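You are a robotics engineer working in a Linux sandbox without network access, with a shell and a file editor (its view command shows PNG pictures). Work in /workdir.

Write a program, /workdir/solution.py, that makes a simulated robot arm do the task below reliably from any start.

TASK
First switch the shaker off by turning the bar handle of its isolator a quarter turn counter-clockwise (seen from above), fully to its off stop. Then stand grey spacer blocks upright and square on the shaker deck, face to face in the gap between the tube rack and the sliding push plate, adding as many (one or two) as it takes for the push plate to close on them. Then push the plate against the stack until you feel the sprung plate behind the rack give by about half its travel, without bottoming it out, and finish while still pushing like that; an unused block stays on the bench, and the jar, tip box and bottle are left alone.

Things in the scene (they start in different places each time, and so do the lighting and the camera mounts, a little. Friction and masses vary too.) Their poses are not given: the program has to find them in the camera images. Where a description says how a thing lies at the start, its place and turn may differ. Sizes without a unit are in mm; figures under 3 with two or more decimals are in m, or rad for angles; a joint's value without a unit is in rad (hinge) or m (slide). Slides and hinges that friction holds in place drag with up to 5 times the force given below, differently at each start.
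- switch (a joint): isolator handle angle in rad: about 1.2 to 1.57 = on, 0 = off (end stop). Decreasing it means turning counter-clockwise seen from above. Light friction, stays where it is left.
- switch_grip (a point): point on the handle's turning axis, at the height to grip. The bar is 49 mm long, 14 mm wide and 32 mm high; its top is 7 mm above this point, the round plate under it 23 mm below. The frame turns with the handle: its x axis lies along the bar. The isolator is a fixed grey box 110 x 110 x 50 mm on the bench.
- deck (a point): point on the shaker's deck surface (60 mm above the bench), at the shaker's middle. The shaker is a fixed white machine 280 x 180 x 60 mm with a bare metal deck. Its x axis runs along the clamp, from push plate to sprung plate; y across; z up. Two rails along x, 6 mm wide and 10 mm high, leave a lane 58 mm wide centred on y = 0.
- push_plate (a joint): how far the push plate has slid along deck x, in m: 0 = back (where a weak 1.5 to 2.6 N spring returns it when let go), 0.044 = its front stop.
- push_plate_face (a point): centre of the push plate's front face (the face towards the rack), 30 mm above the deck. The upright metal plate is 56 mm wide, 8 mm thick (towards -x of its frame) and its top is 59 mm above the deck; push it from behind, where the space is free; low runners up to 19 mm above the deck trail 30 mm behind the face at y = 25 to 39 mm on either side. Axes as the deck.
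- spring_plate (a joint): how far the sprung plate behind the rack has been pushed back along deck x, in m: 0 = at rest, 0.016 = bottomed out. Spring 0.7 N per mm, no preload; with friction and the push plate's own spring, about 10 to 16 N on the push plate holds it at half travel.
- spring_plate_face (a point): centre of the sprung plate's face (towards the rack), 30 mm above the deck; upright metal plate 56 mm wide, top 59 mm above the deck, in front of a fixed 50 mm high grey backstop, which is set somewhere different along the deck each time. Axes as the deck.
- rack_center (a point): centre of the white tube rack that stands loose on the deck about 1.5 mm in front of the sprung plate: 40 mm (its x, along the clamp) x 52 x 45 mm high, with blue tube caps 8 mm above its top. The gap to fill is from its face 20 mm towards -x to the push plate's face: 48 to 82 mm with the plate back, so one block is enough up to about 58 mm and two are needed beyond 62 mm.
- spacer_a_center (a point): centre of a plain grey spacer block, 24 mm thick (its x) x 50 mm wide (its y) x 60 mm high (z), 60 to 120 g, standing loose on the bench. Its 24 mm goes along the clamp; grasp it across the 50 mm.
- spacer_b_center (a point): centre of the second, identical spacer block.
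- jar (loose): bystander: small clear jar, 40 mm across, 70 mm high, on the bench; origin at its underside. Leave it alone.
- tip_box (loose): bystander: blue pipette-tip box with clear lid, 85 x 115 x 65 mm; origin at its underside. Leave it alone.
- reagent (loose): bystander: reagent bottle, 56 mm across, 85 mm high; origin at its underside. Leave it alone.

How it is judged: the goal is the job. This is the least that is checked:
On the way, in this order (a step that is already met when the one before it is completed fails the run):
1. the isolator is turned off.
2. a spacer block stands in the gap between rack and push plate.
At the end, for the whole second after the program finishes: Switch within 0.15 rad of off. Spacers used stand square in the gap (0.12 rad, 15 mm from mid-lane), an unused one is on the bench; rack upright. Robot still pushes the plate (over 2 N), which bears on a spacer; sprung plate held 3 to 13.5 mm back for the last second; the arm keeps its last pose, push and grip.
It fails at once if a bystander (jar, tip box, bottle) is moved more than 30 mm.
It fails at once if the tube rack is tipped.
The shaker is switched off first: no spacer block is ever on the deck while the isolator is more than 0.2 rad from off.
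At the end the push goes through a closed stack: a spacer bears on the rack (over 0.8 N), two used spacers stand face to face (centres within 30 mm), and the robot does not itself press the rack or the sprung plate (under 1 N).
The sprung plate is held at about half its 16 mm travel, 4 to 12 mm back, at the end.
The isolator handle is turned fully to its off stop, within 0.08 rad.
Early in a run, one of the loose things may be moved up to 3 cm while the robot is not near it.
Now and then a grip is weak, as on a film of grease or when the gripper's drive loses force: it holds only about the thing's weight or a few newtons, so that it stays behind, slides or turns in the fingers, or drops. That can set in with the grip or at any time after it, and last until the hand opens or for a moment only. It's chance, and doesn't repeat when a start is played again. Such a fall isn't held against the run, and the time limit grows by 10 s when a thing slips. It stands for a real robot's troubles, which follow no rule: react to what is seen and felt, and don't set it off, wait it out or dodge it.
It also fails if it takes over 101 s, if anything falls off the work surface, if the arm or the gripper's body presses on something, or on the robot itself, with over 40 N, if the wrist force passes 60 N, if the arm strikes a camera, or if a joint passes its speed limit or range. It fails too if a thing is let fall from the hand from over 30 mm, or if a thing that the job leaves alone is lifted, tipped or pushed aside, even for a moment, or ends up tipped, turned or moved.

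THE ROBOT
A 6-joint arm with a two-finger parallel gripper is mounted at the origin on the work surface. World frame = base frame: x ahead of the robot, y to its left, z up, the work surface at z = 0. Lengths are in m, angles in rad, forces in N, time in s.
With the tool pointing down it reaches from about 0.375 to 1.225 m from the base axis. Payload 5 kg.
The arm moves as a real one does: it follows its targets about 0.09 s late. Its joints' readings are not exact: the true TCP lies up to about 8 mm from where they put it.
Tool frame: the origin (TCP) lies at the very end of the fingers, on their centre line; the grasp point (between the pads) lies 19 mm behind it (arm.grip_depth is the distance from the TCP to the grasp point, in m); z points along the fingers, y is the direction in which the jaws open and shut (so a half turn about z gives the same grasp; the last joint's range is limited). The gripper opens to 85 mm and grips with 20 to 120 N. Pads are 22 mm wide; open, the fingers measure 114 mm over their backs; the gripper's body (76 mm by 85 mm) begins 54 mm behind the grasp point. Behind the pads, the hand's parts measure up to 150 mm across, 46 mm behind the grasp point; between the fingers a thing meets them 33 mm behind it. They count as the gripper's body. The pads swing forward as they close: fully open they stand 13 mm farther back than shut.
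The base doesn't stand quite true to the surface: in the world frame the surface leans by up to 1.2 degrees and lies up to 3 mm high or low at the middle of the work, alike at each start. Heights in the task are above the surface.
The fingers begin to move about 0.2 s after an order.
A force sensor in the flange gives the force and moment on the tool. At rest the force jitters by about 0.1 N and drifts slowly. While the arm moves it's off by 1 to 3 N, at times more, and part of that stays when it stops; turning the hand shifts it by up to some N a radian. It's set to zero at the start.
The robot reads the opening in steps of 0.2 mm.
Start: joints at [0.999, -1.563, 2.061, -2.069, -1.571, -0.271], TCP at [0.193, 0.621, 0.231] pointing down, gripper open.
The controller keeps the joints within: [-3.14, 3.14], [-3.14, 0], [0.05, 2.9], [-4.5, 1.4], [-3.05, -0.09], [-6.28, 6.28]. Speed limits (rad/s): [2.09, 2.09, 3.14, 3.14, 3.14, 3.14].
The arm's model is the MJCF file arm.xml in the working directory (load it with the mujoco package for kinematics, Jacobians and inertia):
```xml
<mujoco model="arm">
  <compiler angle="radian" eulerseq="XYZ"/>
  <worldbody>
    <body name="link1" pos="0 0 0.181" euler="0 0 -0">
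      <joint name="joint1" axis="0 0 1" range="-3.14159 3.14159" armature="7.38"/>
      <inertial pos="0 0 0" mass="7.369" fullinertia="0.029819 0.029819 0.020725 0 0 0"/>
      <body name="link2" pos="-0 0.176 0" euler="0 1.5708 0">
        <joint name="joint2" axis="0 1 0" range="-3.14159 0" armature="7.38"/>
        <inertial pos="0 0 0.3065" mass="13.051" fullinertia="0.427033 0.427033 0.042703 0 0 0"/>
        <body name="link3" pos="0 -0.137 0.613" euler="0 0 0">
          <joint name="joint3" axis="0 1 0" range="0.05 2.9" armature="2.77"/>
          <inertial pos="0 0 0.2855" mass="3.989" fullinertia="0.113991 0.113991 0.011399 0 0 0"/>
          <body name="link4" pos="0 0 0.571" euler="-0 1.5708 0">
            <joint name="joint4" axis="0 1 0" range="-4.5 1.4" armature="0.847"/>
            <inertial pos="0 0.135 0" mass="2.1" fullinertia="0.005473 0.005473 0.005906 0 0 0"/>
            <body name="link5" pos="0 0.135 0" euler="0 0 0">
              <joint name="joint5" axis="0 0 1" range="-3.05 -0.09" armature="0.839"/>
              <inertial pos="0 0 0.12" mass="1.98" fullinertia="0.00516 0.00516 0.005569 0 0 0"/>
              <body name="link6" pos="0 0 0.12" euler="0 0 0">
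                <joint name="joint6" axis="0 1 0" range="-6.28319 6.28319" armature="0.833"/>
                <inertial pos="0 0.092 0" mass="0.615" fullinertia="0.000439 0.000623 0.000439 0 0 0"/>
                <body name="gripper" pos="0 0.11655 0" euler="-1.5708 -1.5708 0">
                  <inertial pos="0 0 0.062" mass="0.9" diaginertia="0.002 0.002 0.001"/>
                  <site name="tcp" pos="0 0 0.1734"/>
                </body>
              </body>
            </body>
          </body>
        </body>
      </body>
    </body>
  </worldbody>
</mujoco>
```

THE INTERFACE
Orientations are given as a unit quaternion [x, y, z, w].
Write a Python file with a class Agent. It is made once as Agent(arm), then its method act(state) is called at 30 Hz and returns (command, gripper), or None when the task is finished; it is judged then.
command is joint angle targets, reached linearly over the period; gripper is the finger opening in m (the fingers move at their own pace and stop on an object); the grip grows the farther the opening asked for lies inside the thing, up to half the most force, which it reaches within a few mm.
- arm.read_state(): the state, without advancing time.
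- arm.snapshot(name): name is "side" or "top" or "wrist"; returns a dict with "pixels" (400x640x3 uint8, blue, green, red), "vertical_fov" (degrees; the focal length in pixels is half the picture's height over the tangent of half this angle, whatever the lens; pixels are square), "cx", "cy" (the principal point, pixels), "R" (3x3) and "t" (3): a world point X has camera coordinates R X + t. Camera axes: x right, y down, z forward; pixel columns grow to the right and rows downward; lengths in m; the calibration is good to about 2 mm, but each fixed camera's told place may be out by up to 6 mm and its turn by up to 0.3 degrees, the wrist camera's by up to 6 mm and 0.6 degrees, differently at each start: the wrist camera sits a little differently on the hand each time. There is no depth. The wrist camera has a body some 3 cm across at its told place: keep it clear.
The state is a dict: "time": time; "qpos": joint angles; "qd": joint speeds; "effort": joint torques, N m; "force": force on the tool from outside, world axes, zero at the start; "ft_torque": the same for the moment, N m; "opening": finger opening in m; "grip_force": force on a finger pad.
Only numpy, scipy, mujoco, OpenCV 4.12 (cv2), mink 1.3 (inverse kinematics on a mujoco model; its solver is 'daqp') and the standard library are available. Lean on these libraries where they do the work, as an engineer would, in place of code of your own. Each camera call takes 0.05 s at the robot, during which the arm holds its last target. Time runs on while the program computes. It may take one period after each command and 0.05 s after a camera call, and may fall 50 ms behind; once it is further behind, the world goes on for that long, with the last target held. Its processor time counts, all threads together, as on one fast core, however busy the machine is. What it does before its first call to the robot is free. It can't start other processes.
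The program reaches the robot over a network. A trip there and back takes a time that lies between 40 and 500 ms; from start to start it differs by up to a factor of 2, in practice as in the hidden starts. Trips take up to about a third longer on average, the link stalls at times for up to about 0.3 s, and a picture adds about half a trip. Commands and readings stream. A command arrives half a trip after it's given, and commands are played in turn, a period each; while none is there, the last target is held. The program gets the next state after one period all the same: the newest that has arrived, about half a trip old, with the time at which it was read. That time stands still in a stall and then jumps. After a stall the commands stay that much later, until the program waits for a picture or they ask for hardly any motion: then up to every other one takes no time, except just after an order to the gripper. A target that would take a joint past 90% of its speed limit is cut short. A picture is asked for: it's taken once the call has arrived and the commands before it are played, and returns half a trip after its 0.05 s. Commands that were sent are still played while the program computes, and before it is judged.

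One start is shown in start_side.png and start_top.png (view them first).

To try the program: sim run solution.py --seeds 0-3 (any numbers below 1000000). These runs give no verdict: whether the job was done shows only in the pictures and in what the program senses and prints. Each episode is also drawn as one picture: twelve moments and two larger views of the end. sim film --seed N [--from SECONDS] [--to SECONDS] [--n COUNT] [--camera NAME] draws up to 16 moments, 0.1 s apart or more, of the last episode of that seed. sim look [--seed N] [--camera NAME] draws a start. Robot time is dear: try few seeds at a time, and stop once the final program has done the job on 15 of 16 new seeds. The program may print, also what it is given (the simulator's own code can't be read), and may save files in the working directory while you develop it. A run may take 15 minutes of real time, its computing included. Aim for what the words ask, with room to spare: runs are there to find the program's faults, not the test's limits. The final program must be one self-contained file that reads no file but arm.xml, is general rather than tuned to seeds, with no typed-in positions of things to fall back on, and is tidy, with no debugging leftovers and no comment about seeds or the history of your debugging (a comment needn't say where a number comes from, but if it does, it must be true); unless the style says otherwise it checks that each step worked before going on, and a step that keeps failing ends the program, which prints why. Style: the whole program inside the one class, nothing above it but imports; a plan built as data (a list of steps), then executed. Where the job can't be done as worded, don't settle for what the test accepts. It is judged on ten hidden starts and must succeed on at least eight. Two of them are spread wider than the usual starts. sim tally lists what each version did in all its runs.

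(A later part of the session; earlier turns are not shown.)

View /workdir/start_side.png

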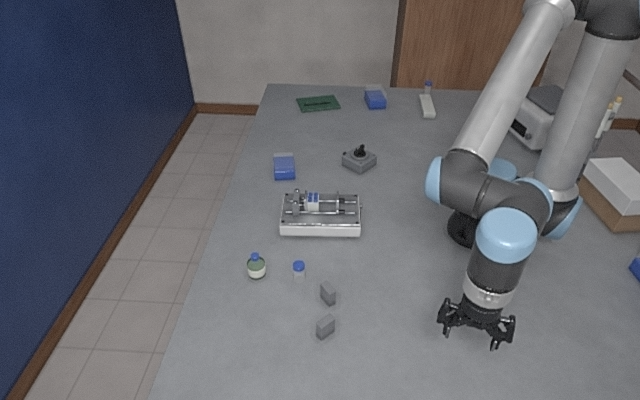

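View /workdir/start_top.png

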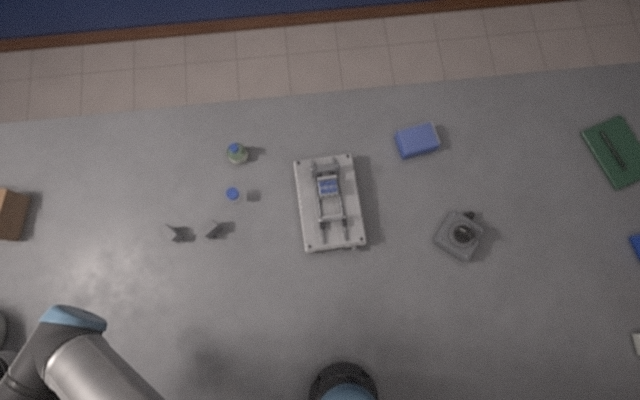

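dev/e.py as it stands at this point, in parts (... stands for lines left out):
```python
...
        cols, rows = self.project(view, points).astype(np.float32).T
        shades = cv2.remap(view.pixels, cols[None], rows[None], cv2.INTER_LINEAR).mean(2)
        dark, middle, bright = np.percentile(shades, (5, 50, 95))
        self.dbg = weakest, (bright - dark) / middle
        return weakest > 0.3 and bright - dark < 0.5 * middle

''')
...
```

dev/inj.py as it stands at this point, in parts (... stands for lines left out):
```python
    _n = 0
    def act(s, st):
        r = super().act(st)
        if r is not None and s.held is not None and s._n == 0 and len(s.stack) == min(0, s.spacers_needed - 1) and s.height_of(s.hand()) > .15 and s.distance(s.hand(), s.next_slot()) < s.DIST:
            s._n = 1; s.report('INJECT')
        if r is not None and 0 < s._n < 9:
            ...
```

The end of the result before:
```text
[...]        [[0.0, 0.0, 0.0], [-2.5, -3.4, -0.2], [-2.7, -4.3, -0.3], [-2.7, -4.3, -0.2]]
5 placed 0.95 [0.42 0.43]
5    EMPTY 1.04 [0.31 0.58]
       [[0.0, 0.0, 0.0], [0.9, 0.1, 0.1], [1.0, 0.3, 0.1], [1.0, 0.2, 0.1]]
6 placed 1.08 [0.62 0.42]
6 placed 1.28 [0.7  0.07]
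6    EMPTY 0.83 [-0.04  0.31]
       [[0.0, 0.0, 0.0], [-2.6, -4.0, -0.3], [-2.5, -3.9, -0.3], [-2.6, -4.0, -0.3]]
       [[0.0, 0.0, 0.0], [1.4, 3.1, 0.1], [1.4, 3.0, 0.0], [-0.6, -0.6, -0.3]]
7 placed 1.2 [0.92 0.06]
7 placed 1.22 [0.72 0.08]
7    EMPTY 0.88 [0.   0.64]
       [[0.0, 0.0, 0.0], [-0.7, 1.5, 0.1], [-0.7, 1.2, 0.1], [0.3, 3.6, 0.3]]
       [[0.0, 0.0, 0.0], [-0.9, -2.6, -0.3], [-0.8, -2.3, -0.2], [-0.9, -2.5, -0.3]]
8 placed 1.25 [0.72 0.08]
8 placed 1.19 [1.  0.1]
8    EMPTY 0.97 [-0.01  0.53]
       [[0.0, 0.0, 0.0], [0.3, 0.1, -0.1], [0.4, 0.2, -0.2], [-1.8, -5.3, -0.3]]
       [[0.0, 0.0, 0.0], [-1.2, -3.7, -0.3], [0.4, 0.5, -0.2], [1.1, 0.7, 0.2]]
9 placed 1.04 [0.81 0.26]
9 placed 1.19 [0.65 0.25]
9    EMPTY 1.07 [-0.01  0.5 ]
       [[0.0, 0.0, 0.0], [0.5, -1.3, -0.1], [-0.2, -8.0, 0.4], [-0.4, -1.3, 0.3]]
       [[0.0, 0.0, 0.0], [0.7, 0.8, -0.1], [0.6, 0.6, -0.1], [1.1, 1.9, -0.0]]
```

```bash
cd /workdir; cat > dev/e.py <<'E'
from ed import Ed
e=Ed()
e.rep("        self.dbg = weakest, (bright - dark) / middle\n","")
e.sub("    def set_down","    def let_go",'''    def set_down(self, place):
        """Lower the held spacer until it is felt to touch, and let go. Returns "landed", "lost" or "snagged"."""
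        if self.held is None:
            return "lost"
        hand = place @ np.linalg.inv(self.held)
        down = self.height_of(hand)
        # Above this height neither the spacer, however far it slid, nor the empty fingers can meet anything.
        clear = max(self.height_of(place) + self.half_sizes(place)[2], down + 0.006)
        self.opening = self.held_width - 0.001      # lightly, so that a snagged spacer slides
        yield from self.move(self.raised(hand, self.height_of(self.hand())), speed=0.1)
        stopped = yield from self.move(self.raised(hand, clear), speed=0.1, limit=8.0)
        if not stopped:
            yield from self.creep_down(down)
        self.report(f"DBG down {stopped} {self.height_of(self.hand()) - down:.4f} op {self.state['opening']:.4f} gf {self.state['grip_force']:.1f}")
        if self.gripping() and self.height_of(self.hand()) > clear + 0.002:
            return "snagged"
        outcome = "landed" if self.gripping() else "lost"
        yield from self.let_go(self.held_width)
        return outcome

''')
e.sub("    def creep_down","    def average",'''    def creep_down(self, expected):
        """Creep down to a touch expected at about this height, or until the load is lost.

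        The commands keep only a short lead on the readings, which limits the force however late these come.
        """
        yield from self.settle()
        rest = yield from self.average(lambda: self.state["force"][2])
        start = self.hand()
        height = self.height_of(start)
        for _ in range(15 * self.RATE):
            reached = self.height_of(self.hand(self.state["qpos"]))
            if self.state["force"][2] - rest > 2.5 or not self.gripping() or reached < expected - 0.010:
                break
            lead = 0.0022 if reached > expected + 0.004 else 0.0012
            height = min(height, max(height - lead / 5, reached - lead))
            self.joints = self.solve(self.raised(start, height), self.joints)
            yield
        self.joints = self.solve(self.raised(start, reached), self.joints)

''')
e.rep('''        return self.held is not None and abs(self.state["opening"] - self.held_width) < 0.003
''','''        return (self.held is not None and self.state["grip_force"] > 0.2
                and abs(self.state["opening"] - self.held_width) < 0.003)
''')
e.sub("            if self.held is None or (self.held_square()","        raise self.Fault(\"could not get a square",'''            if self.held is None or self.held_square():
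                outcome = yield from self.set_down(slot)
                if outcome != "snagged":
                    yield from self.check_gap(slot, outcome)
                    return
            self.report("the spacer cannot go in as it is held: putting it on the bench to grip it anew")
            spot = self.free_spot()
            yield from self.carry(spacer, spot)
            if (yield from self.set_down(spot)) == "snagged":
                yield from self.let_go(self.held_width)
            self.expect_spacer(spot)
''')
e.rep("def check_gap(self, slot):","def check_gap(self, slot, outcome):")
e.rep("square = quality > 0.7 and self.is_whole(view, spacer) and abs(self.yaw_of(offset)) < 0.12","there = quality > 0.7 and (outcome == \"landed\" or self.is_whole(view, spacer))\n        square = there and abs(self.yaw_of(offset)) < 0.12")
e.rep("        goal = place @ np.linalg.inv(self.held)\n","        self.opening = self.held_width - self.SQUEEZE\n        goal = place @ np.linalg.inv(self.held)\n")
e.rep("squeeze=0.008","self.SQUEEZE");e.rep("    FINGER_PLAY =","    SQUEEZE = 0.008                 # by which they are sent inside one for a firm grip\n    FINGER_PLAY =")
e.rep("""    SQUEEZE = 0.008                 # by which they are sent inside one for a firm grip
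    FINGER_PLAY = 0.014             # by which the fingers open wider than a spacer
""","""    FINGER_PLAY = 0.014             # by which the fingers open wider than a spacer
    SQUEEZE = 0.008                 # by which they are sent inside one for a firm grip
""")
e.save()
E
python dev/e.py
sed -i 's/s.held is not None and s._n == 0/s.gripping() and s._n == 0/' dev/inject.py
cat > dev/inj.sh <<'E'
cd /workdir; sed "s/__D__/$2/; s/__K__/$3/" dev/inject.py > dev/inj.py; bash dev/run.sh $1 dev/inj.py | grep -v 'DBG blue\|closed on 0.013\|survey the\|from off\|printed\| run$'
E
bash dev/inj.sh 10 0.003 0;  bash dev/inj.sh 11 0.003 1; bash dev/inj.sh 12 0.05 0; bash dev/inj.sh 13 0.11 0
```

```text
seed 10: ran (48.34 s, 0.68 s of it while the program computed)
  peaks (forces smoothed over 0.04 s; joint_speed as a share of its limit): {'wrist_N': 14.8, 'joint_speed': 0.73}
    [  5.1 s] the gap is 66.1 mm and takes 2 spacer(s)
    [ 15.3 s] switch the isolator off: done
    [ 17.7 s] DBG found [([0.53, 0.38], 1.75), ([0.448, 0.272], 1.45), ([0.604, -0.444], 0.32), ([0.683, -0.348], 0.32)]
    [ 19.6 s] DBG spacer [0.92] [-0.0018  0.0009] z 0.0302
    [ 19.6 s] DBG grip room 0.0208 width 0.05
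    [ 22.2 s] DBG closed on 0.0492 63.2
    [ 24.1 s] INJECT
    [ 24.7 s] the spacer slipped out of the fingers over its place
    [ 25.5 s] DBG placed 1.09 [-0.0038 -0.0025 -0.0014] -0.046
    [ 25.5 s] stand the first spacer in the gap: done
    [ 27.4 s] DBG spacer [0.85] [-0.0012  0.0019] z 0.0306
    [ 27.4 s] DBG grip room 0.0496 width 0.05
    [ 30.2 s] DBG closed on 0.0492 62.9
    [ 32.3 s] DBG held [46. 46. 46. 32.] [ 0.0001  0.     -0.    ] -0.016 op 0.0492 gf 62.1
    [ 37.7 s] DBG down False -0.0021 op 0.0492 gf 54.5
    [ 39.5 s] DBG placed 1.24 [ 0.001   0.0011 -0.0013] 0.018
    [ 39.5 s] stand the second spacer in the gap: done
    [ 45.8 s] DBG closed 0.0196 onset 0.0196
    [ 46.9 s] pushing with 9.7 N; the sprung plate has given 8.0 mm by feel and 7.7 mm by sight 0.80
    [ 46.9 s] press the clamp: done
seed 10 drawn, picture: /workdir/pics/film_24_10.png
seed 11: stopped at 34.13 s: the force at the wrist passed 60 N (34.13 s, 0.87 s of it while the program computed)
  peaks (forces smoothed over 0.04 s; joint_speed as a share of its limit): {'wrist_N': 64.09, 'joint_speed': 0.74}
    [  5.2 s] the gap is 53.9 mm and takes 1 spacer(s)
    [ 15.5 s] switch the isolator off: done
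    [ 17.6 s] DBG found [([0.342, 0.358], 2.59), ([0.521, 0.321], 2.09), ([0.437, -0.171], 0.33), ([0.708, -0.355], 0.31)]
    [ 19.7 s] DBG spacer [0.98] [-0.0028  0.0002] z 0.0296
    [ 19.7 s] DBG grip room 0.0940 width 0.05
    [ 22.4 s] DBG closed on 0.0492 62.7
    [ 24.3 s] INJECT
    [ 24.9 s] the spacer slipped out of the fingers over its place
    [ 25.7 s] DBG placed 0.89 [ 0.0029  0.0022 -0.0015] -0.026
    [ 25.7 s] stand the first spacer in the gap: the spacer does not stand where it should in the gap
    [ 26.5 s] DBG spacer [1.04, 0.81] [0.0013 0.0007] z 0.0857
    [ 26.5 s] DBG grip room -0.0092 width 0.024
    [ 26.5 s] stand the first spacer in the gap: no room for the hand round this spacer
    [ 28.2 s] DBG spacer [1.02] [ 0.0001 -0.0003] z 0.0304
    [ 28.2 s] DBG grip room 0.0448 width 0.05
    [ 31.1 s] DBG closed on 0.0489 63.6
    [ 33.2 s] DBG held [37. 36. 40. 41.] [-0.0036 -0.     -0.0047] -0.039 op 0.0489 gf 62.9
seed 11 drawn, picture: /workdir/pics/film_25_11.png
seed 12: ran (9.07 s, 0.3 s of it while the program computed)
  peaks (forces smoothed over 0.04 s; joint_speed as a share of its limit): {'wrist_N': 2.62, 'joint_speed': 0.72}
    [  4.8 s] the gap is 60.7 mm and takes 2 spacer(s)
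    [  6.5 s] switch the isolator off: cannot make out the isolator
    [  7.2 s] switch the isolator off: cannot make out the isolator
    [  7.7 s] switch the isolator off: cannot make out the isolator
    [  7.7 s] giving up: could not switch the isolator off in 3 tries
seed 12 drawn, picture: /workdir/pics/film_26_12.png
seed 13: ran (54.13 s, 0.81 s of it while the program computed)
  peaks (forces smoothed over 0.04 s; joint_speed as a share of its limit): {'wrist_N': 15.17, 'joint_speed': 0.74}
    [  5.1 s] the gap is 52.1 mm and takes 1 spacer(s)
    [ 16.2 s] switch the isolator off: done
    [ 18.9 s] DBG found [([0.484, 0.233], 2.02), ([0.564, 0.278], 2.03)]
    [ 20.8 s] DBG spacer [1.07] [ 0.0009 -0.006 ] z 0.0298
    [ 20.8 s] DBG grip room 0.0338 width 0.05
    [ 23.6 s] DBG closed on 0.0489 64.2
    [ 24.4 s] INJECT
    [ 25.6 s] stand the first spacer in the gap: the spacer slipped out of the fingers
    [ 26.7 s] DBG spacer [0.96, 0.94, 0.88, 0.76] [ 0.0166 -0.0754] z 0.0824
    [ 28.7 s] DBG spacer [1.05, 0.77] [-0.0066  0.0036] z 0.0712
    [ 28.7 s] DBG grip room -0.0160 width 0.05
    [ 28.7 s] stand the first spacer in the gap: no room for the hand round this spacer
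    [ 31.4 s] DBG spacer [1.01] [ 0.     -0.0027] z 0.0298
    [ 31.4 s] DBG grip room 0.0262 width 0.05
    [ 34.2 s] DBG closed on 0.0489 62.9
    [ 36.0 s] DBG held [45. 45. 45. 44.] [-0.0004  0.     -0.0012] 0.004 op 0.0489 gf 62.0
    [ 41.9 s] DBG down False -0.0010 op 0.0492 gf 52.1
    [ 43.7 s] DBG placed 1.27 [-0.0003 -0.0001  0.0015] 0.000
    [ 43.7 s] stand the first spacer in the gap: done
    [ 50.8 s] DBG closed 0.0296 onset 0.0282
    [ 51.6 s] pushing with 10.0 N; the sprung plate has given 8.0 mm by feel and 6.4 mm by sight 0.82
    [ 52.7 s] pushing with 11.2 N; the sprung plate has given 9.6 mm by feel and 7.9 mm by sight 0.81
    [ 52.7 s] press the clamp: done
seed 13 drawn, picture: /workdir/pics/film_27_13.png
```

```bash
cd /workdir; python dev/show.py 12 "[0,2,3,4,5,6]" 1; cp dev/a.png dev/b.png; python dev/show.py 13 "[10,11,14,15]" 1.5;  sim film --seed 11 --from 24.3 --to 34 --n 12 --camera wrist
```

View /workdir/dev/b.png

View /workdir/dev/a.png

View /workdir/pics/film_25_11.png

```text
picture: /workdir/pics/part_1_11.png
```

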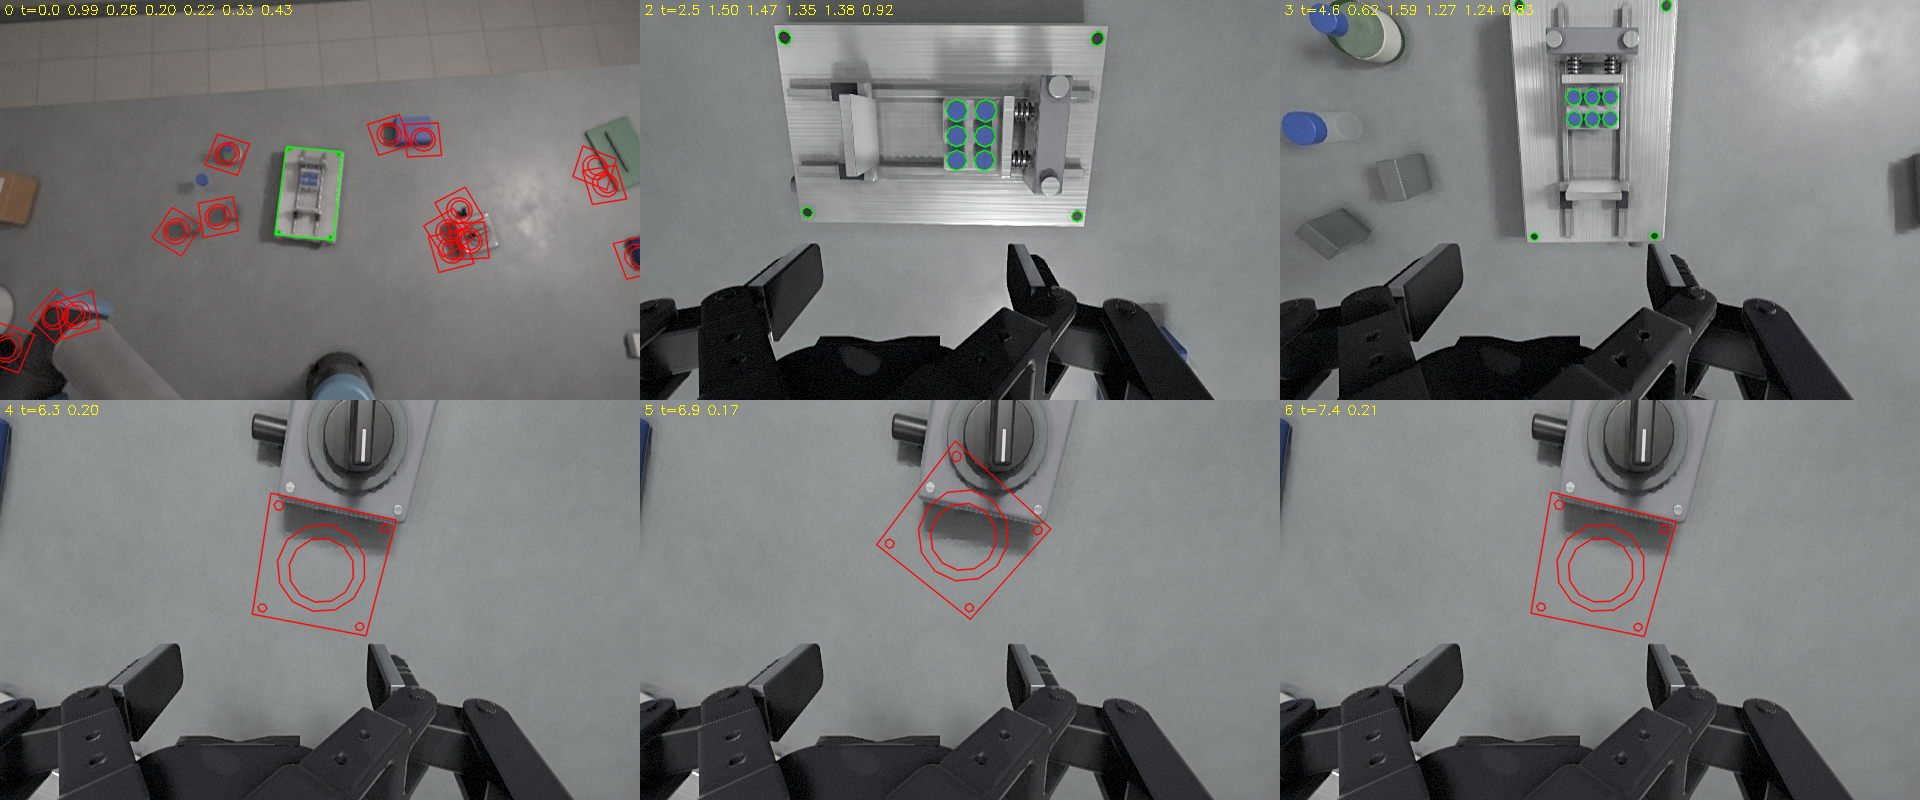

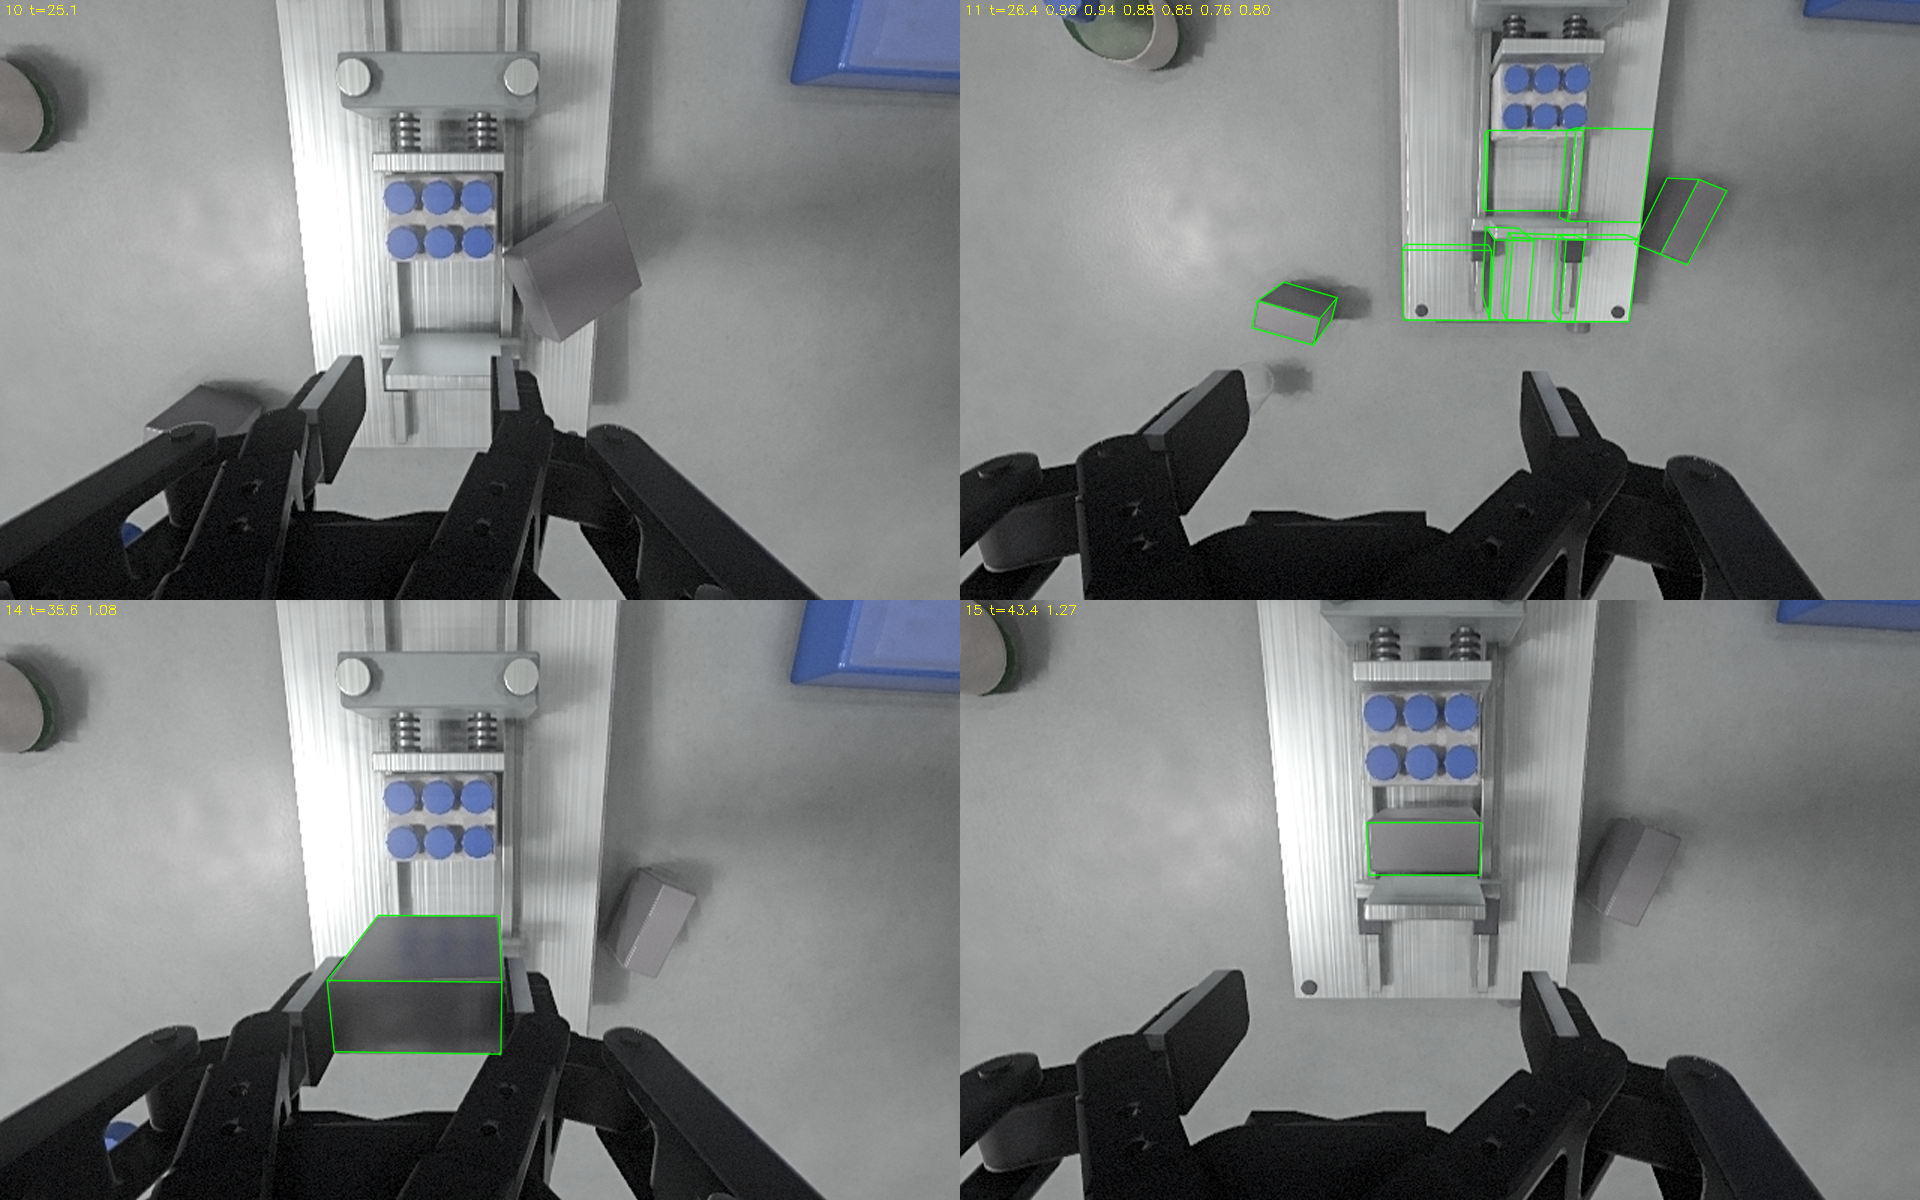

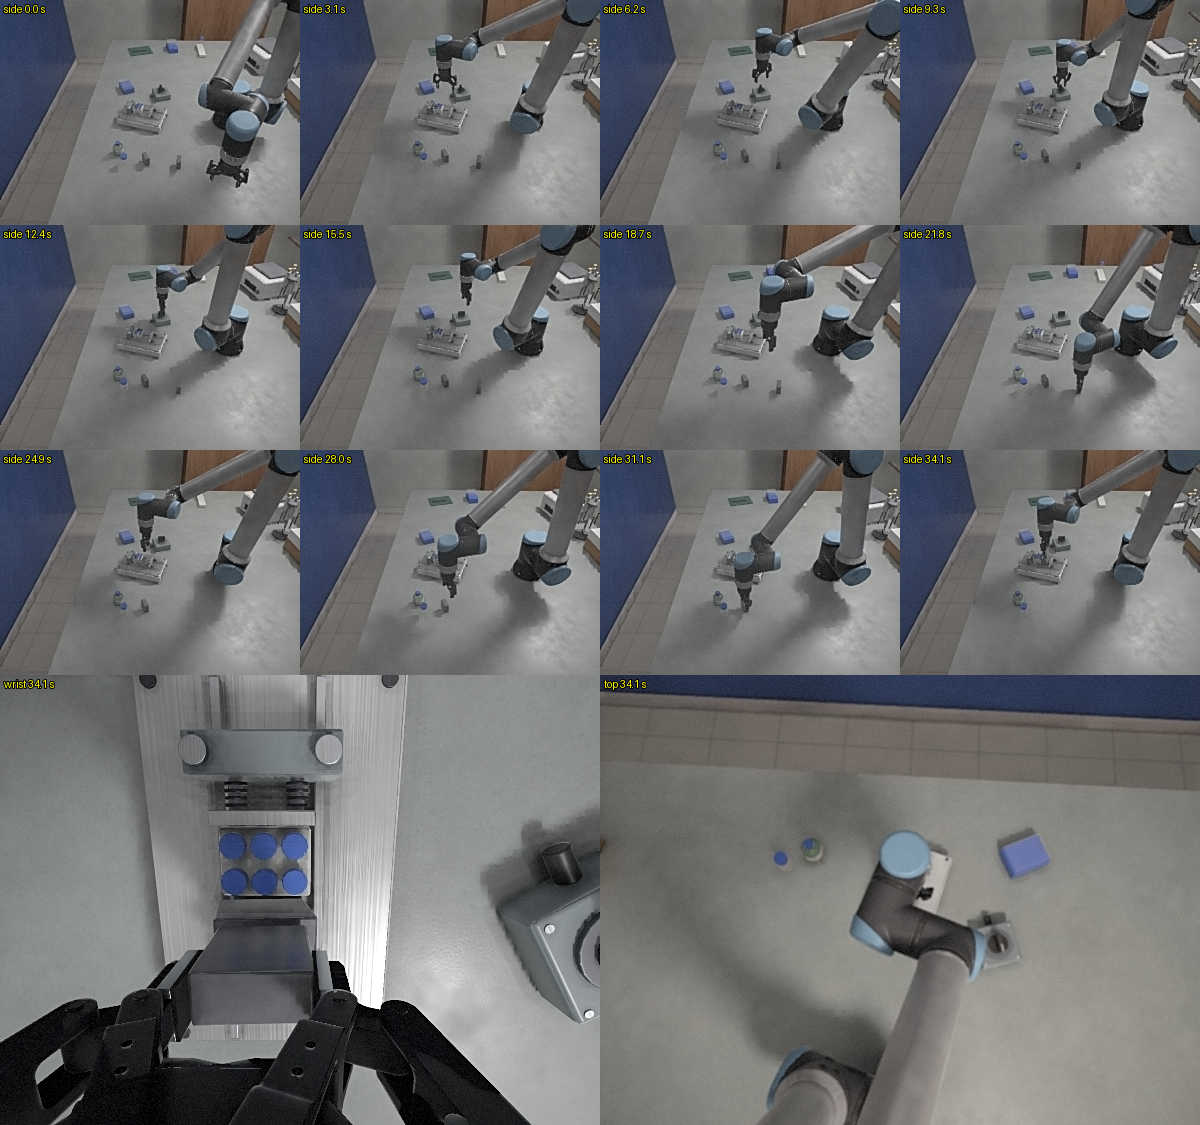

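```bash
cd /workdir; cat > dev/e.py <<'E'
from ed import Ed
e=Ed()
# survey keeps its views
e.rep("        views, sightings = [], []\n","        self.deck_views, sightings = [], []\n")
e.rep("            views.append((yield from self.look_down()))\n            sightings += self.sight_landmarks(views[-1])","            self.deck_views.append((yield from self.look_down()))\n            sightings += self.sight_landmarks(self.deck_views[-1])")
e.rep("self.score(views, self.plate_edges","self.score(self.deck_views, self.plate_edges")
e.rep("self.frame(-0.045, 0.015, 0.210)","self.frame(-0.040, 0.015, 0.215)")
e.rep("        self.isolator = self.spot_isolator(top)\n","        self.isolator_guesses = self.spot_isolator(top, self.dark_spots(top), reach=0.07, step=0.004)\n")
e.sub("    def spot_isolator","    # ---------------------------------------------------------------- isolator",'''    def dark_spots(self, top):
        grey = cv2.log(top.pixels.astype(np.float32).mean(2) + 20)
        dark = cv2.GaussianBlur(grey, (0, 0), 14) - cv2.GaussianBlur(grey, (0, 0), 4)
        rows, cols = np.nonzero((dark == cv2.dilate(dark, np.ones((21, 21)))) & (dark > 0.04))
        spots = self.back_project(top, np.c_[cols, rows][np.argsort(-dark[rows, cols])], 0.07)
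        spots = spots[self.reachable(spots, 0.05) & (self.shaker_distance(spots) > 0.02)]
        self.require(len(spots), "no isolator in sight")
        return spots[:15]

    def spot_isolator(self, view, points, reach, step):
        """Likely isolator poses near these points, best first: rings with a square lid round them."""
        shifts = self.frame(*self.grid(*[np.arange(-reach, reach, step)] * 2))
        poses = np.concatenate([self.on_bench(point) @ shifts for point in points])
        scores = self.score([view], self.dial_edges, poses, coarse=view.name == "wrist", points=2)
        scores[self.shaker_distance(poses[:, :3, 3]) < 0.04] = -1
        fits = []
        for _ in range(min(2 + len(points), 10)):
            best = poses[scores.argmax()]
            scores[self.distance(poses, best) < 0.02] = -1
            best = self.best_of([view], self.lid_edges, best @ self.frame(rz=np.arange(-0.8, 0.8, 0.05)), coarse=True)
            fits.append(self.fit([view], self.lid_edges, best, xy=0.005, yaw=0.06, samples=150, rounds=5))
        return [pose for pose, _ in sorted(fits, key=lambda entry: -entry[1])]

''')
e.sub('''        bearing = self.bearing_of(self.isolator)
        above''',"        yaw = self.nearest(self.yaw_of(handle), bearing",'''        self.opening = self.OPEN
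        guess = self.isolator_guesses.pop(0) if self.isolator is None else self.isolator
        bearing = self.bearing_of(guess)
        above = self.on_bench(guess[:3, 3], self.TRAVEL_HEIGHT + 0.01, bearing - 0.5)
        yield from self.travel(above @ self.frame(-0.035, 0.01))
        first = yield from self.look_down()
        box = self.spot_isolator(first, [guess[:3, 3]], reach=0.05, step=0.002)[0]
        box, quality = self.fit([first], self.isolator_edges, box, xy=0.003, z=0.004, yaw=0.04)
        self.report(f"DBG isolator {quality:.2f} {self.relative(guess, box)[:3, 3].round(4)}")
        self.require(quality > 0.4, "no isolator where one was expected")
        self.isolator = box
        handle = self.sight_handle([first])

''')
e.sub("        self.lid_edges =","        self.isolator_edges =",'''        self.dial_edges = np.vstack([self.ring(0.0367, (0, 0, 0.053), 12), self.ring(0.0263, (0, 0, 0.060), 12)])
        self.lid_edges = np.vstack([self.rectangle(0.104, 0.104, (0, 0, 0.050)), self.dial_edges])
''')
e.rep("        self.spacers_needed = None\n","        self.deck_views = []                    # pictures of the deck before any spacer was on it\n        self.isolator_guesses = []\n        self.spacers_needed = None\n")
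e.rep("        self.rests = [(0.0, self.postures[0])]  # (floor height, posture) that one may have\n","        self.may_lie = False                    # whether one may have fallen over\n        self.may_be_on_deck = False             # whether one may have gone astray there\n")
e.sub("    def add_spacer","    def find_spacers",'''    def add_spacer(self):
        """Fetch a spacer and stand it in the gap, by way of the bench if it cannot go in as it is held."""
        slot = self.next_slot()
        for _ in range(3):
            spacer = (yield from self.search_deck()) if self.may_be_on_deck else None
            if spacer is None:
                if not self.loose:
                    yield from self.find_spacers()
                spacer = yield from self.inspect(self.loose.pop(0))
            elif self.stands_in_gap(spacer):
                break
            yield from self.pick(spacer)
            if self.held_square():
                yield from self.carry(slot)
            if self.held_square() and (yield from self.set_down(slot)):
                spacer = yield from self.check_gap(slot)
                break
            self.report("the spacer cannot go in as it is held: putting it on the bench to grip it anew")
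            spot = self.free_spot()
            yield from self.carry(spot)
            if not (yield from self.set_down(spot)):
                yield from self.let_go(self.held_width)
            self.expect_spacer(spot)
        else:
            raise self.Fault("could not get a square grip on the spacer")
        self.stack.append(spacer)
        self.may_be_on_deck = False

    def expect_spacer(self, pose):
        """Note that a spacer was let go here, or fell from here, and may now rest on any face."""
        self.may_lie = True
        self.may_be_on_deck = self.shaker_distance(pose[:3, 3]) < 0.08 and self.height_of(pose) > self.DECK_HEIGHT
        self.loose.insert(0, pose)

    def search_deck(self):
        """Pose of the spacer gone astray if it is on the deck, found by what has changed since the survey."""
        self.opening = self.OPEN
        views, changes = [], []
        for before in self.deck_views:
            yield from self.travel(before.hand)
            views.append((yield from self.look_down()))
            then, now = [cv2.GaussianBlur(cv2.log(view.pixels.astype(np.float32) + 20), (0, 0), 1.5)
                         for view in (before, views[-1])]
            changed = np.abs(now - then - np.median(now - then)).max(2) > 0.07
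            changes.append(cv2.dilate(changed.astype(np.float32), np.ones((3, 3))))

        x, y, lean = self.grid(np.arange(self.plate_x + 0.010, self.rack_x - 0.030, 0.0015), (-0.003, 0, 0.003),
                               np.arange(-1.5, 1.51, 0.05))
        z = (self.SPACER[0] * np.abs(np.sin(lean)) + self.SPACER[2] * np.cos(lean)) / 2
        poses = [self.deck @ self.frame(x, y, z, ry=lean)]
        for view in views:
            poses += [self.spacer_guesses(view, self.DECK_HEIGHT + floor) for floor in (0, self.RAIL_HEIGHT)]
        poses = np.concatenate(poses)
        poses = poses[(self.shaker_distance(poses[:, :3, 3]) < 0) & (self.gap_to_things(poses[:, :3, 3]) > 0.007)]
        inside = np.array(list(itertools.product((-0.35, 0, 0.35), (-0.35, 0, 0.35), (-0.35, 0.35)))) * self.SPACER
        points = np.einsum("bij,nj->bni", poses[:, :3, :3], inside) + poses[:, None, :3, 3]
        covered = np.min([cv2.remap(change, self.project(view, points).astype(np.float32), None,
                                    cv2.INTER_NEAREST).mean(1) for view, change in zip(views, changes)], axis=0)
        poses = poses[covered > 0.6]
        self.report(f"DBG deck {len(covered)} {covered.max():.2f} {len(poses)}")
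        if len(poses):
            fits = [self.fit(views, self.spacer_edges, pose, xy=0.004, z=0.004, tilt=0.15, yaw=0.15, rounds=12)
                    for pose in self.best_few(views, poses, 5, coarse=True)]
            spacer, quality = self.best_fits(views, fits)[0]
            self.report(f"DBG deck {quality:.2f} {self.relative(self.deck, spacer)[:3].round(3).tolist()}")
            if quality > 0.45:
                self.loose = [other for other in self.loose if self.height_of(other) < self.DECK_HEIGHT]
                return self.nearest_twin(self.deck, spacer)
        self.may_be_on_deck = False
        return None

''')
e.rep('''        twins = self.relative(grip.hand, spacer) @ self.symmetries
        self.held = twins[(2 * twins[:, 2, 2] + twins[:, 1, 1]).argmax()]
''','''        self.held = self.relative(grip.hand, self.nearest_twin(grip.hand, spacer))
        self.picked_from, self.may_be_on_deck = spacer, False

    def nearest_twin(self, base, spacer):
        """Of the four poses in which a spacer looks the same, the one turned most like the base."""
        twins = spacer @ self.symmetries
        turned = self.relative(base, twins)
        return twins[(2 * turned[:, 2, 2] + turned[:, 1, 1]).argmax()]
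''')
e.rep("            self.loose.insert(0, spacer)\n            raise self.Fault(\"could not grip the spacer\")","            self.expect_spacer(spacer)\n            raise self.Fault(\"could not grip the spacer\")")
e.rep("        self.last_held = None                   # joint angles at which it was last felt\n","        self.picked_from = None\n        self.last_held = None                   # joint angles at which it was last felt\n")
e.sub("    def held_square","    def sight_held",'''    def held_square(self):
        return self.held[1, 1] > 0.9 and self.held[2, 2] > np.cos(0.12)

    def carry(self, place):
        """Bring the held spacer over a place and see how it sits in the hand."""
        self.opening = self.held_width - self.SQUEEZE
        goal = place @ np.linalg.inv(self.held)
        height = self.height_of(goal) - self.height_of(place) + self.CARRY_HEIGHT
        yield from self.move(self.raised(self.hand(), height), self.raised(goal, height), speed=0.5)
        yield from self.check_grip()
        view = yield from self.look_down(mask=False)
        yield from self.check_grip()
        self.held = self.sight_held(view)

    def check_grip(self):
        """Raise a fault if the spacer is gone, after noting where to look for it."""
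        if self.gripping():
            return
        lost = self.hand(self.last_held)
        rise = self.height_of(lost) - self.height_of(self.picked_from)
        if self.distance(lost, self.picked_from) < 0.02 and rise < 0.06:
            self.expect_spacer(self.picked_from)
        else:
            self.expect_spacer(self.on_bench(lost[:3, 3], self.TRAVEL_HEIGHT, self.yaw_of(lost)))
        yield from self.let_go(self.held_width)
        raise self.Fault("the spacer slipped out of the fingers")

''')
e.sub("    def set_down","    def let_go",'''    def set_down(self, place):
        """Lower the held spacer until it is felt to touch, and let go; returns False if it snags on the way."""
        hand = place @ np.linalg.inv(self.held)
        down = self.height_of(hand)
        # Above this height neither the spacer, however far it slid, nor the empty fingers reach the floor's load.
        clear = max(self.height_of(place) + self.half_sizes(place)[2], down + 0.006)
        self.opening = self.held_width - 0.0004     # lightly, so that a snagged spacer slides
        yield from self.move(self.raised(hand, self.height_of(self.hand())), speed=0.1)
        yield from self.check_grip()
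        stopped = yield from self.move(self.raised(hand, clear), speed=0.1, limit=8.0)
        if not stopped:
            yield from self.creep_down(down)
        self.report(f"DBG down {stopped} {self.height_of(self.hand()) - down:.4f} op {self.state['opening']:.4f} gf {self.state['grip_force']:.1f}")
        yield from self.check_grip()
        if stopped:
            return False
        yield from self.let_go(self.held_width)
        return True

''')
e.rep("        # Above this height neither the spacer, however far it slid, nor the empty fingers reach the floor's load.\n","        # Below this height a spacer that slid, or the fingers if it dropped, may touch at any moment.\n")
e.sub("    def check_gap","    def free_spot",'''    def check_gap(self, slot):
        """See that the spacer just set down stands square in the lane; returns its pose."""
        yield from self.move(slot @ self.frame(-0.035, 0.01, 0.085))
        view = yield from self.look_down()
        spacer, quality = self.fit([view], self.spacer_top_edges, slot, xy=0.005, z=0.001, yaw=0.12,
                                   samples=2000, coarse=0)
        offset = self.relative(slot, spacer)
        self.report(f"DBG placed {quality:.2f} {np.round(offset[:3, 3], 4)} {self.yaw_of(offset):.3f}")
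        if quality < 0.7 or not self.stands_in_gap(spacer):
            self.expect_spacer(self.raised(slot, self.TRAVEL_HEIGHT))
            raise self.Fault("the spacer does not stand where it was put")
        return spacer

    def stands_in_gap(self, spacer):
        """Whether a spacer is upright and square in the lane, with room behind it for any still to come."""
        pose = self.relative(self.deck, spacer)
        x, y, z = pose[:3, 3]
        behind = x - self.SPACER[0] / 2 - self.plate_x
        wanted = self.SPACER[0] + 0.006 if len(self.stack) + 1 < self.spacers_needed else -0.003
        return (min(pose[0, 0], pose[2, 2]) > np.cos(0.12) and abs(y) < 0.007
                and abs(z - self.SPACER[2] / 2) < 0.005 and behind > wanted)

''')
e.sub("    def spot_spacers","    def fit_resting",'''    def spot_spacers(self, view, near=None, radius=np.inf):
        """[pose, quality] of what looks like a spacer on the bench, best first."""
        poses = self.spacer_guesses(view, 0.0)
        centres = poses[:, :3, 3]
        possible = self.reachable(centres, 0.06) & (self.gap_to_things(centres) > 0.007)
        if near is not None:
            possible &= self.distance(poses, near) < radius
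        guesses = self.best_few([view], poses[possible], 10 if self.may_lie else 6)
        fits = self.best_fits([view], [self.fit_resting([view], pose) for pose in guesses])
        found = [[pose, quality] for i, (pose, quality) in enumerate(fits)
                 if all(self.distance(pose, other) > 0.05 for other, _ in fits[:i])]
        return sorted(found, key=lambda entry: -entry[1])

    def spacer_guesses(self, view, floor):
        """Poses of a spacer at rest on a floor that put an edge of its upper face on a line in the picture."""
        grey = cv2.log(view.pixels.astype(np.float32).mean(2) + 20)
        detail = np.clip(128 + 500 * (grey - cv2.GaussianBlur(grey, (0, 0), 4)) * view.clear, 0, 255)
        lines = cv2.createLineSegmentDetector().detect(detail.astype(np.uint8))[0]
        self.require(lines is not None, "the picture is blank")
        poses = []
        for posture in self.postures if self.may_lie else self.postures[:1]:
            length, width, height = np.abs(posture[:3, :3] @ self.SPACER)
            ends = self.back_project(view, lines.reshape(-1, 2), floor + height)
            start, end = self.apply(np.linalg.inv(self.bench), ends).reshape(-1, 2, 3).transpose(1, 0, 2)
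            (x, y, _), (dx, dy, _) = (start + end).T / 2, (end - start).T
            seen, on_line = np.hypot(dx, dy), self.frame(x, y, floor + height / 2, rz=np.arctan2(dy, dx))
            for along, across, turn in ((length, width, 0), (width, length, np.pi / 2)):
                i, side, slide = self.grid(np.flatnonzero((seen > 0.4 * along) & (seen < 1.25 * along)),
                                           (-0.5, 0.5), np.linspace(-0.5, 0.5, 7))
                shift = self.frame(slide * np.maximum(np.abs(along - seen[i]), 0.004), side * across, rz=turn)
                poses.append(self.bench @ on_line[i] @ shift @ posture)
        return np.concatenate(poses)

    def best_few(self, views, poses, count, coarse=False):
        """The spacer poses that explain most of the pictures, leaving out near repeats."""
        chosen = []
        scores = self.score(views, self.spacer_edges, poses, coarse, summed=True) if len(poses) else np.zeros(1)
        while len(chosen) < count and scores.max() > 0:
            chosen.append(poses[scores.argmax()])
            scores[np.linalg.norm(poses[:, :3, 3] - chosen[-1][:3, 3], axis=1) < 0.006] = 0
        return chosen

    def best_fits(self, views, fits):
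        return sorted(fits, key=lambda entry: -self.score(views, self.spacer_edges, entry[0][None], summed=True)[0])

''')
e.rep("            ways.append((0, 0.0, 0.0, min(2 * half[2] - 0.008, 0.025)))\n","            ways += [(turn, 0.0, 0.0, min(2 * half[2] - 0.012, 0.025)) for turn in (0, np.pi / 2)]\n")
e.save()
E
python dev/e.py
for s in $(seq 24 79); do p=$(sim look --seed $s --camera top | awk '{print $2}'); mv $p looks/top_$s.png; done
cat > dev/t12.py <<'E'
from hh import *
L=pickle.load(open('data/s2.pkl','rb'));ims=[]
for s in range(80):
    c=dict(L[0]);c['pixels']=cv2.imread(f'looks/top_{s}.png');A=Agent(SimpleNamespace(snapshot=lambda n:c));A.state={'time':0};top=A.look('top')
    t=time.process_time()
    try: A.deck=A.spot_shaker(top)
    except A.Fault as e: print(s,e);continue
    g=A.spot_isolator(top,A.dark_spots(top),.07,.004);q=[round(float(A.score([top],A.lid_edges,p[None])[0]),2) for p in g if p is g[0] or A.distance(p,g[0])>.05][:2]
    qd=A.score([top],A.deck_edges,A.deck[None])[0]
    if q[0]-q[1]<.2 or qd<.7: print(s,q,round(float(qd),2),'%.2f'%(time.process_time()-t))
    im=draw(dv(A,top),A.lid_edges,g[0],1);draw(dv(A,top),np.vstack([A.deck_edges[:4],A.rectangle(.04,.05,(.1,0,0))]),A.deck,1,im,(0,255,0));ims.append(cv2.resize(im[90:320,230:530],None,fx=.64,fy=.64,interpolation=cv2.INTER_AREA))
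cv2.imwrite('dev/a.png',tile(ims,10))
E
OMP_NUM_THREADS=1 python dev/t12.py
```

View /workdir/dev/a.png

```text
0 [0.65, 0.5] 0.58 0.29
8 [0.87, 0.67] 0.84 0.23
12 [0.51, 0.5] 0.87 0.40
13 [0.78, 0.47] 0.66 0.30
14 [0.74, 0.51] 0.53 0.31
15 [0.72, 0.52] 1.01 0.28
17 [0.79, 0.48] 0.64 0.25
20 [0.73, 0.62] 0.79 0.23
21 [0.67, 0.51] 0.87 0.29
22 [0.73, 0.49] 0.53 0.25
26 [0.8, 0.59] 0.57 0.23
29 [0.77, 0.45] 0.6 0.24
30 [0.82, 0.62] 0.77 0.24
31 [0.78, 0.51] 0.53 0.24
32 [0.74, 0.5] 0.54 0.24
33 [0.69, 0.61] 0.61 0.24
35 [0.8, 0.59] 0.6 0.24
36 [0.77, 0.46] 0.57 0.24
37 [0.69, 0.56] 0.85 0.27
39 [0.69, 0.55] 1.06 0.27
41 no shaker in sight
43 [0.87, 0.59] 0.47 0.23
45 [0.8, 0.57] 0.62 0.22
46 [0.82, 0.64] 0.73 0.23
47 [0.85, 0.42] 0.49 0.22
48 [0.83, 0.49] 0.51 0.22
50 [0.75, 0.68] 0.54 0.22
52 [0.71, 0.69] 0.9 0.22
53 [0.82, 0.57] 0.61 0.22
54 [0.76, 0.59] 0.84 0.26
57 [0.74, 0.53] 0.67 0.30
59 [0.85, 0.47] 0.63 0.28
63 [0.82, 0.45] 0.6 0.29
64 [0.82, 0.54] 0.54 0.29
65 [0.84, 0.67] 0.52 0.30
66 [0.86, 0.6] 0.62 0.30
67 [0.87, 0.52] 0.61 0.32
68 [0.74, 0.62] 0.77 0.32
71 [0.79, 0.48] 0.62 0.27
72 [0.74, 0.45] 0.64 0.31
73 [0.68, 0.51] 1.06 0.24
74 [0.82, 0.46] 0.6 0.24
75 [0.75, 0.55] 1.08 0.24
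76 [0.73, 0.68] 0.52 0.24
78 [0.81, 0.5] 0.55 0.24
79 [0.63, 0.44] 0.7 0.23
```

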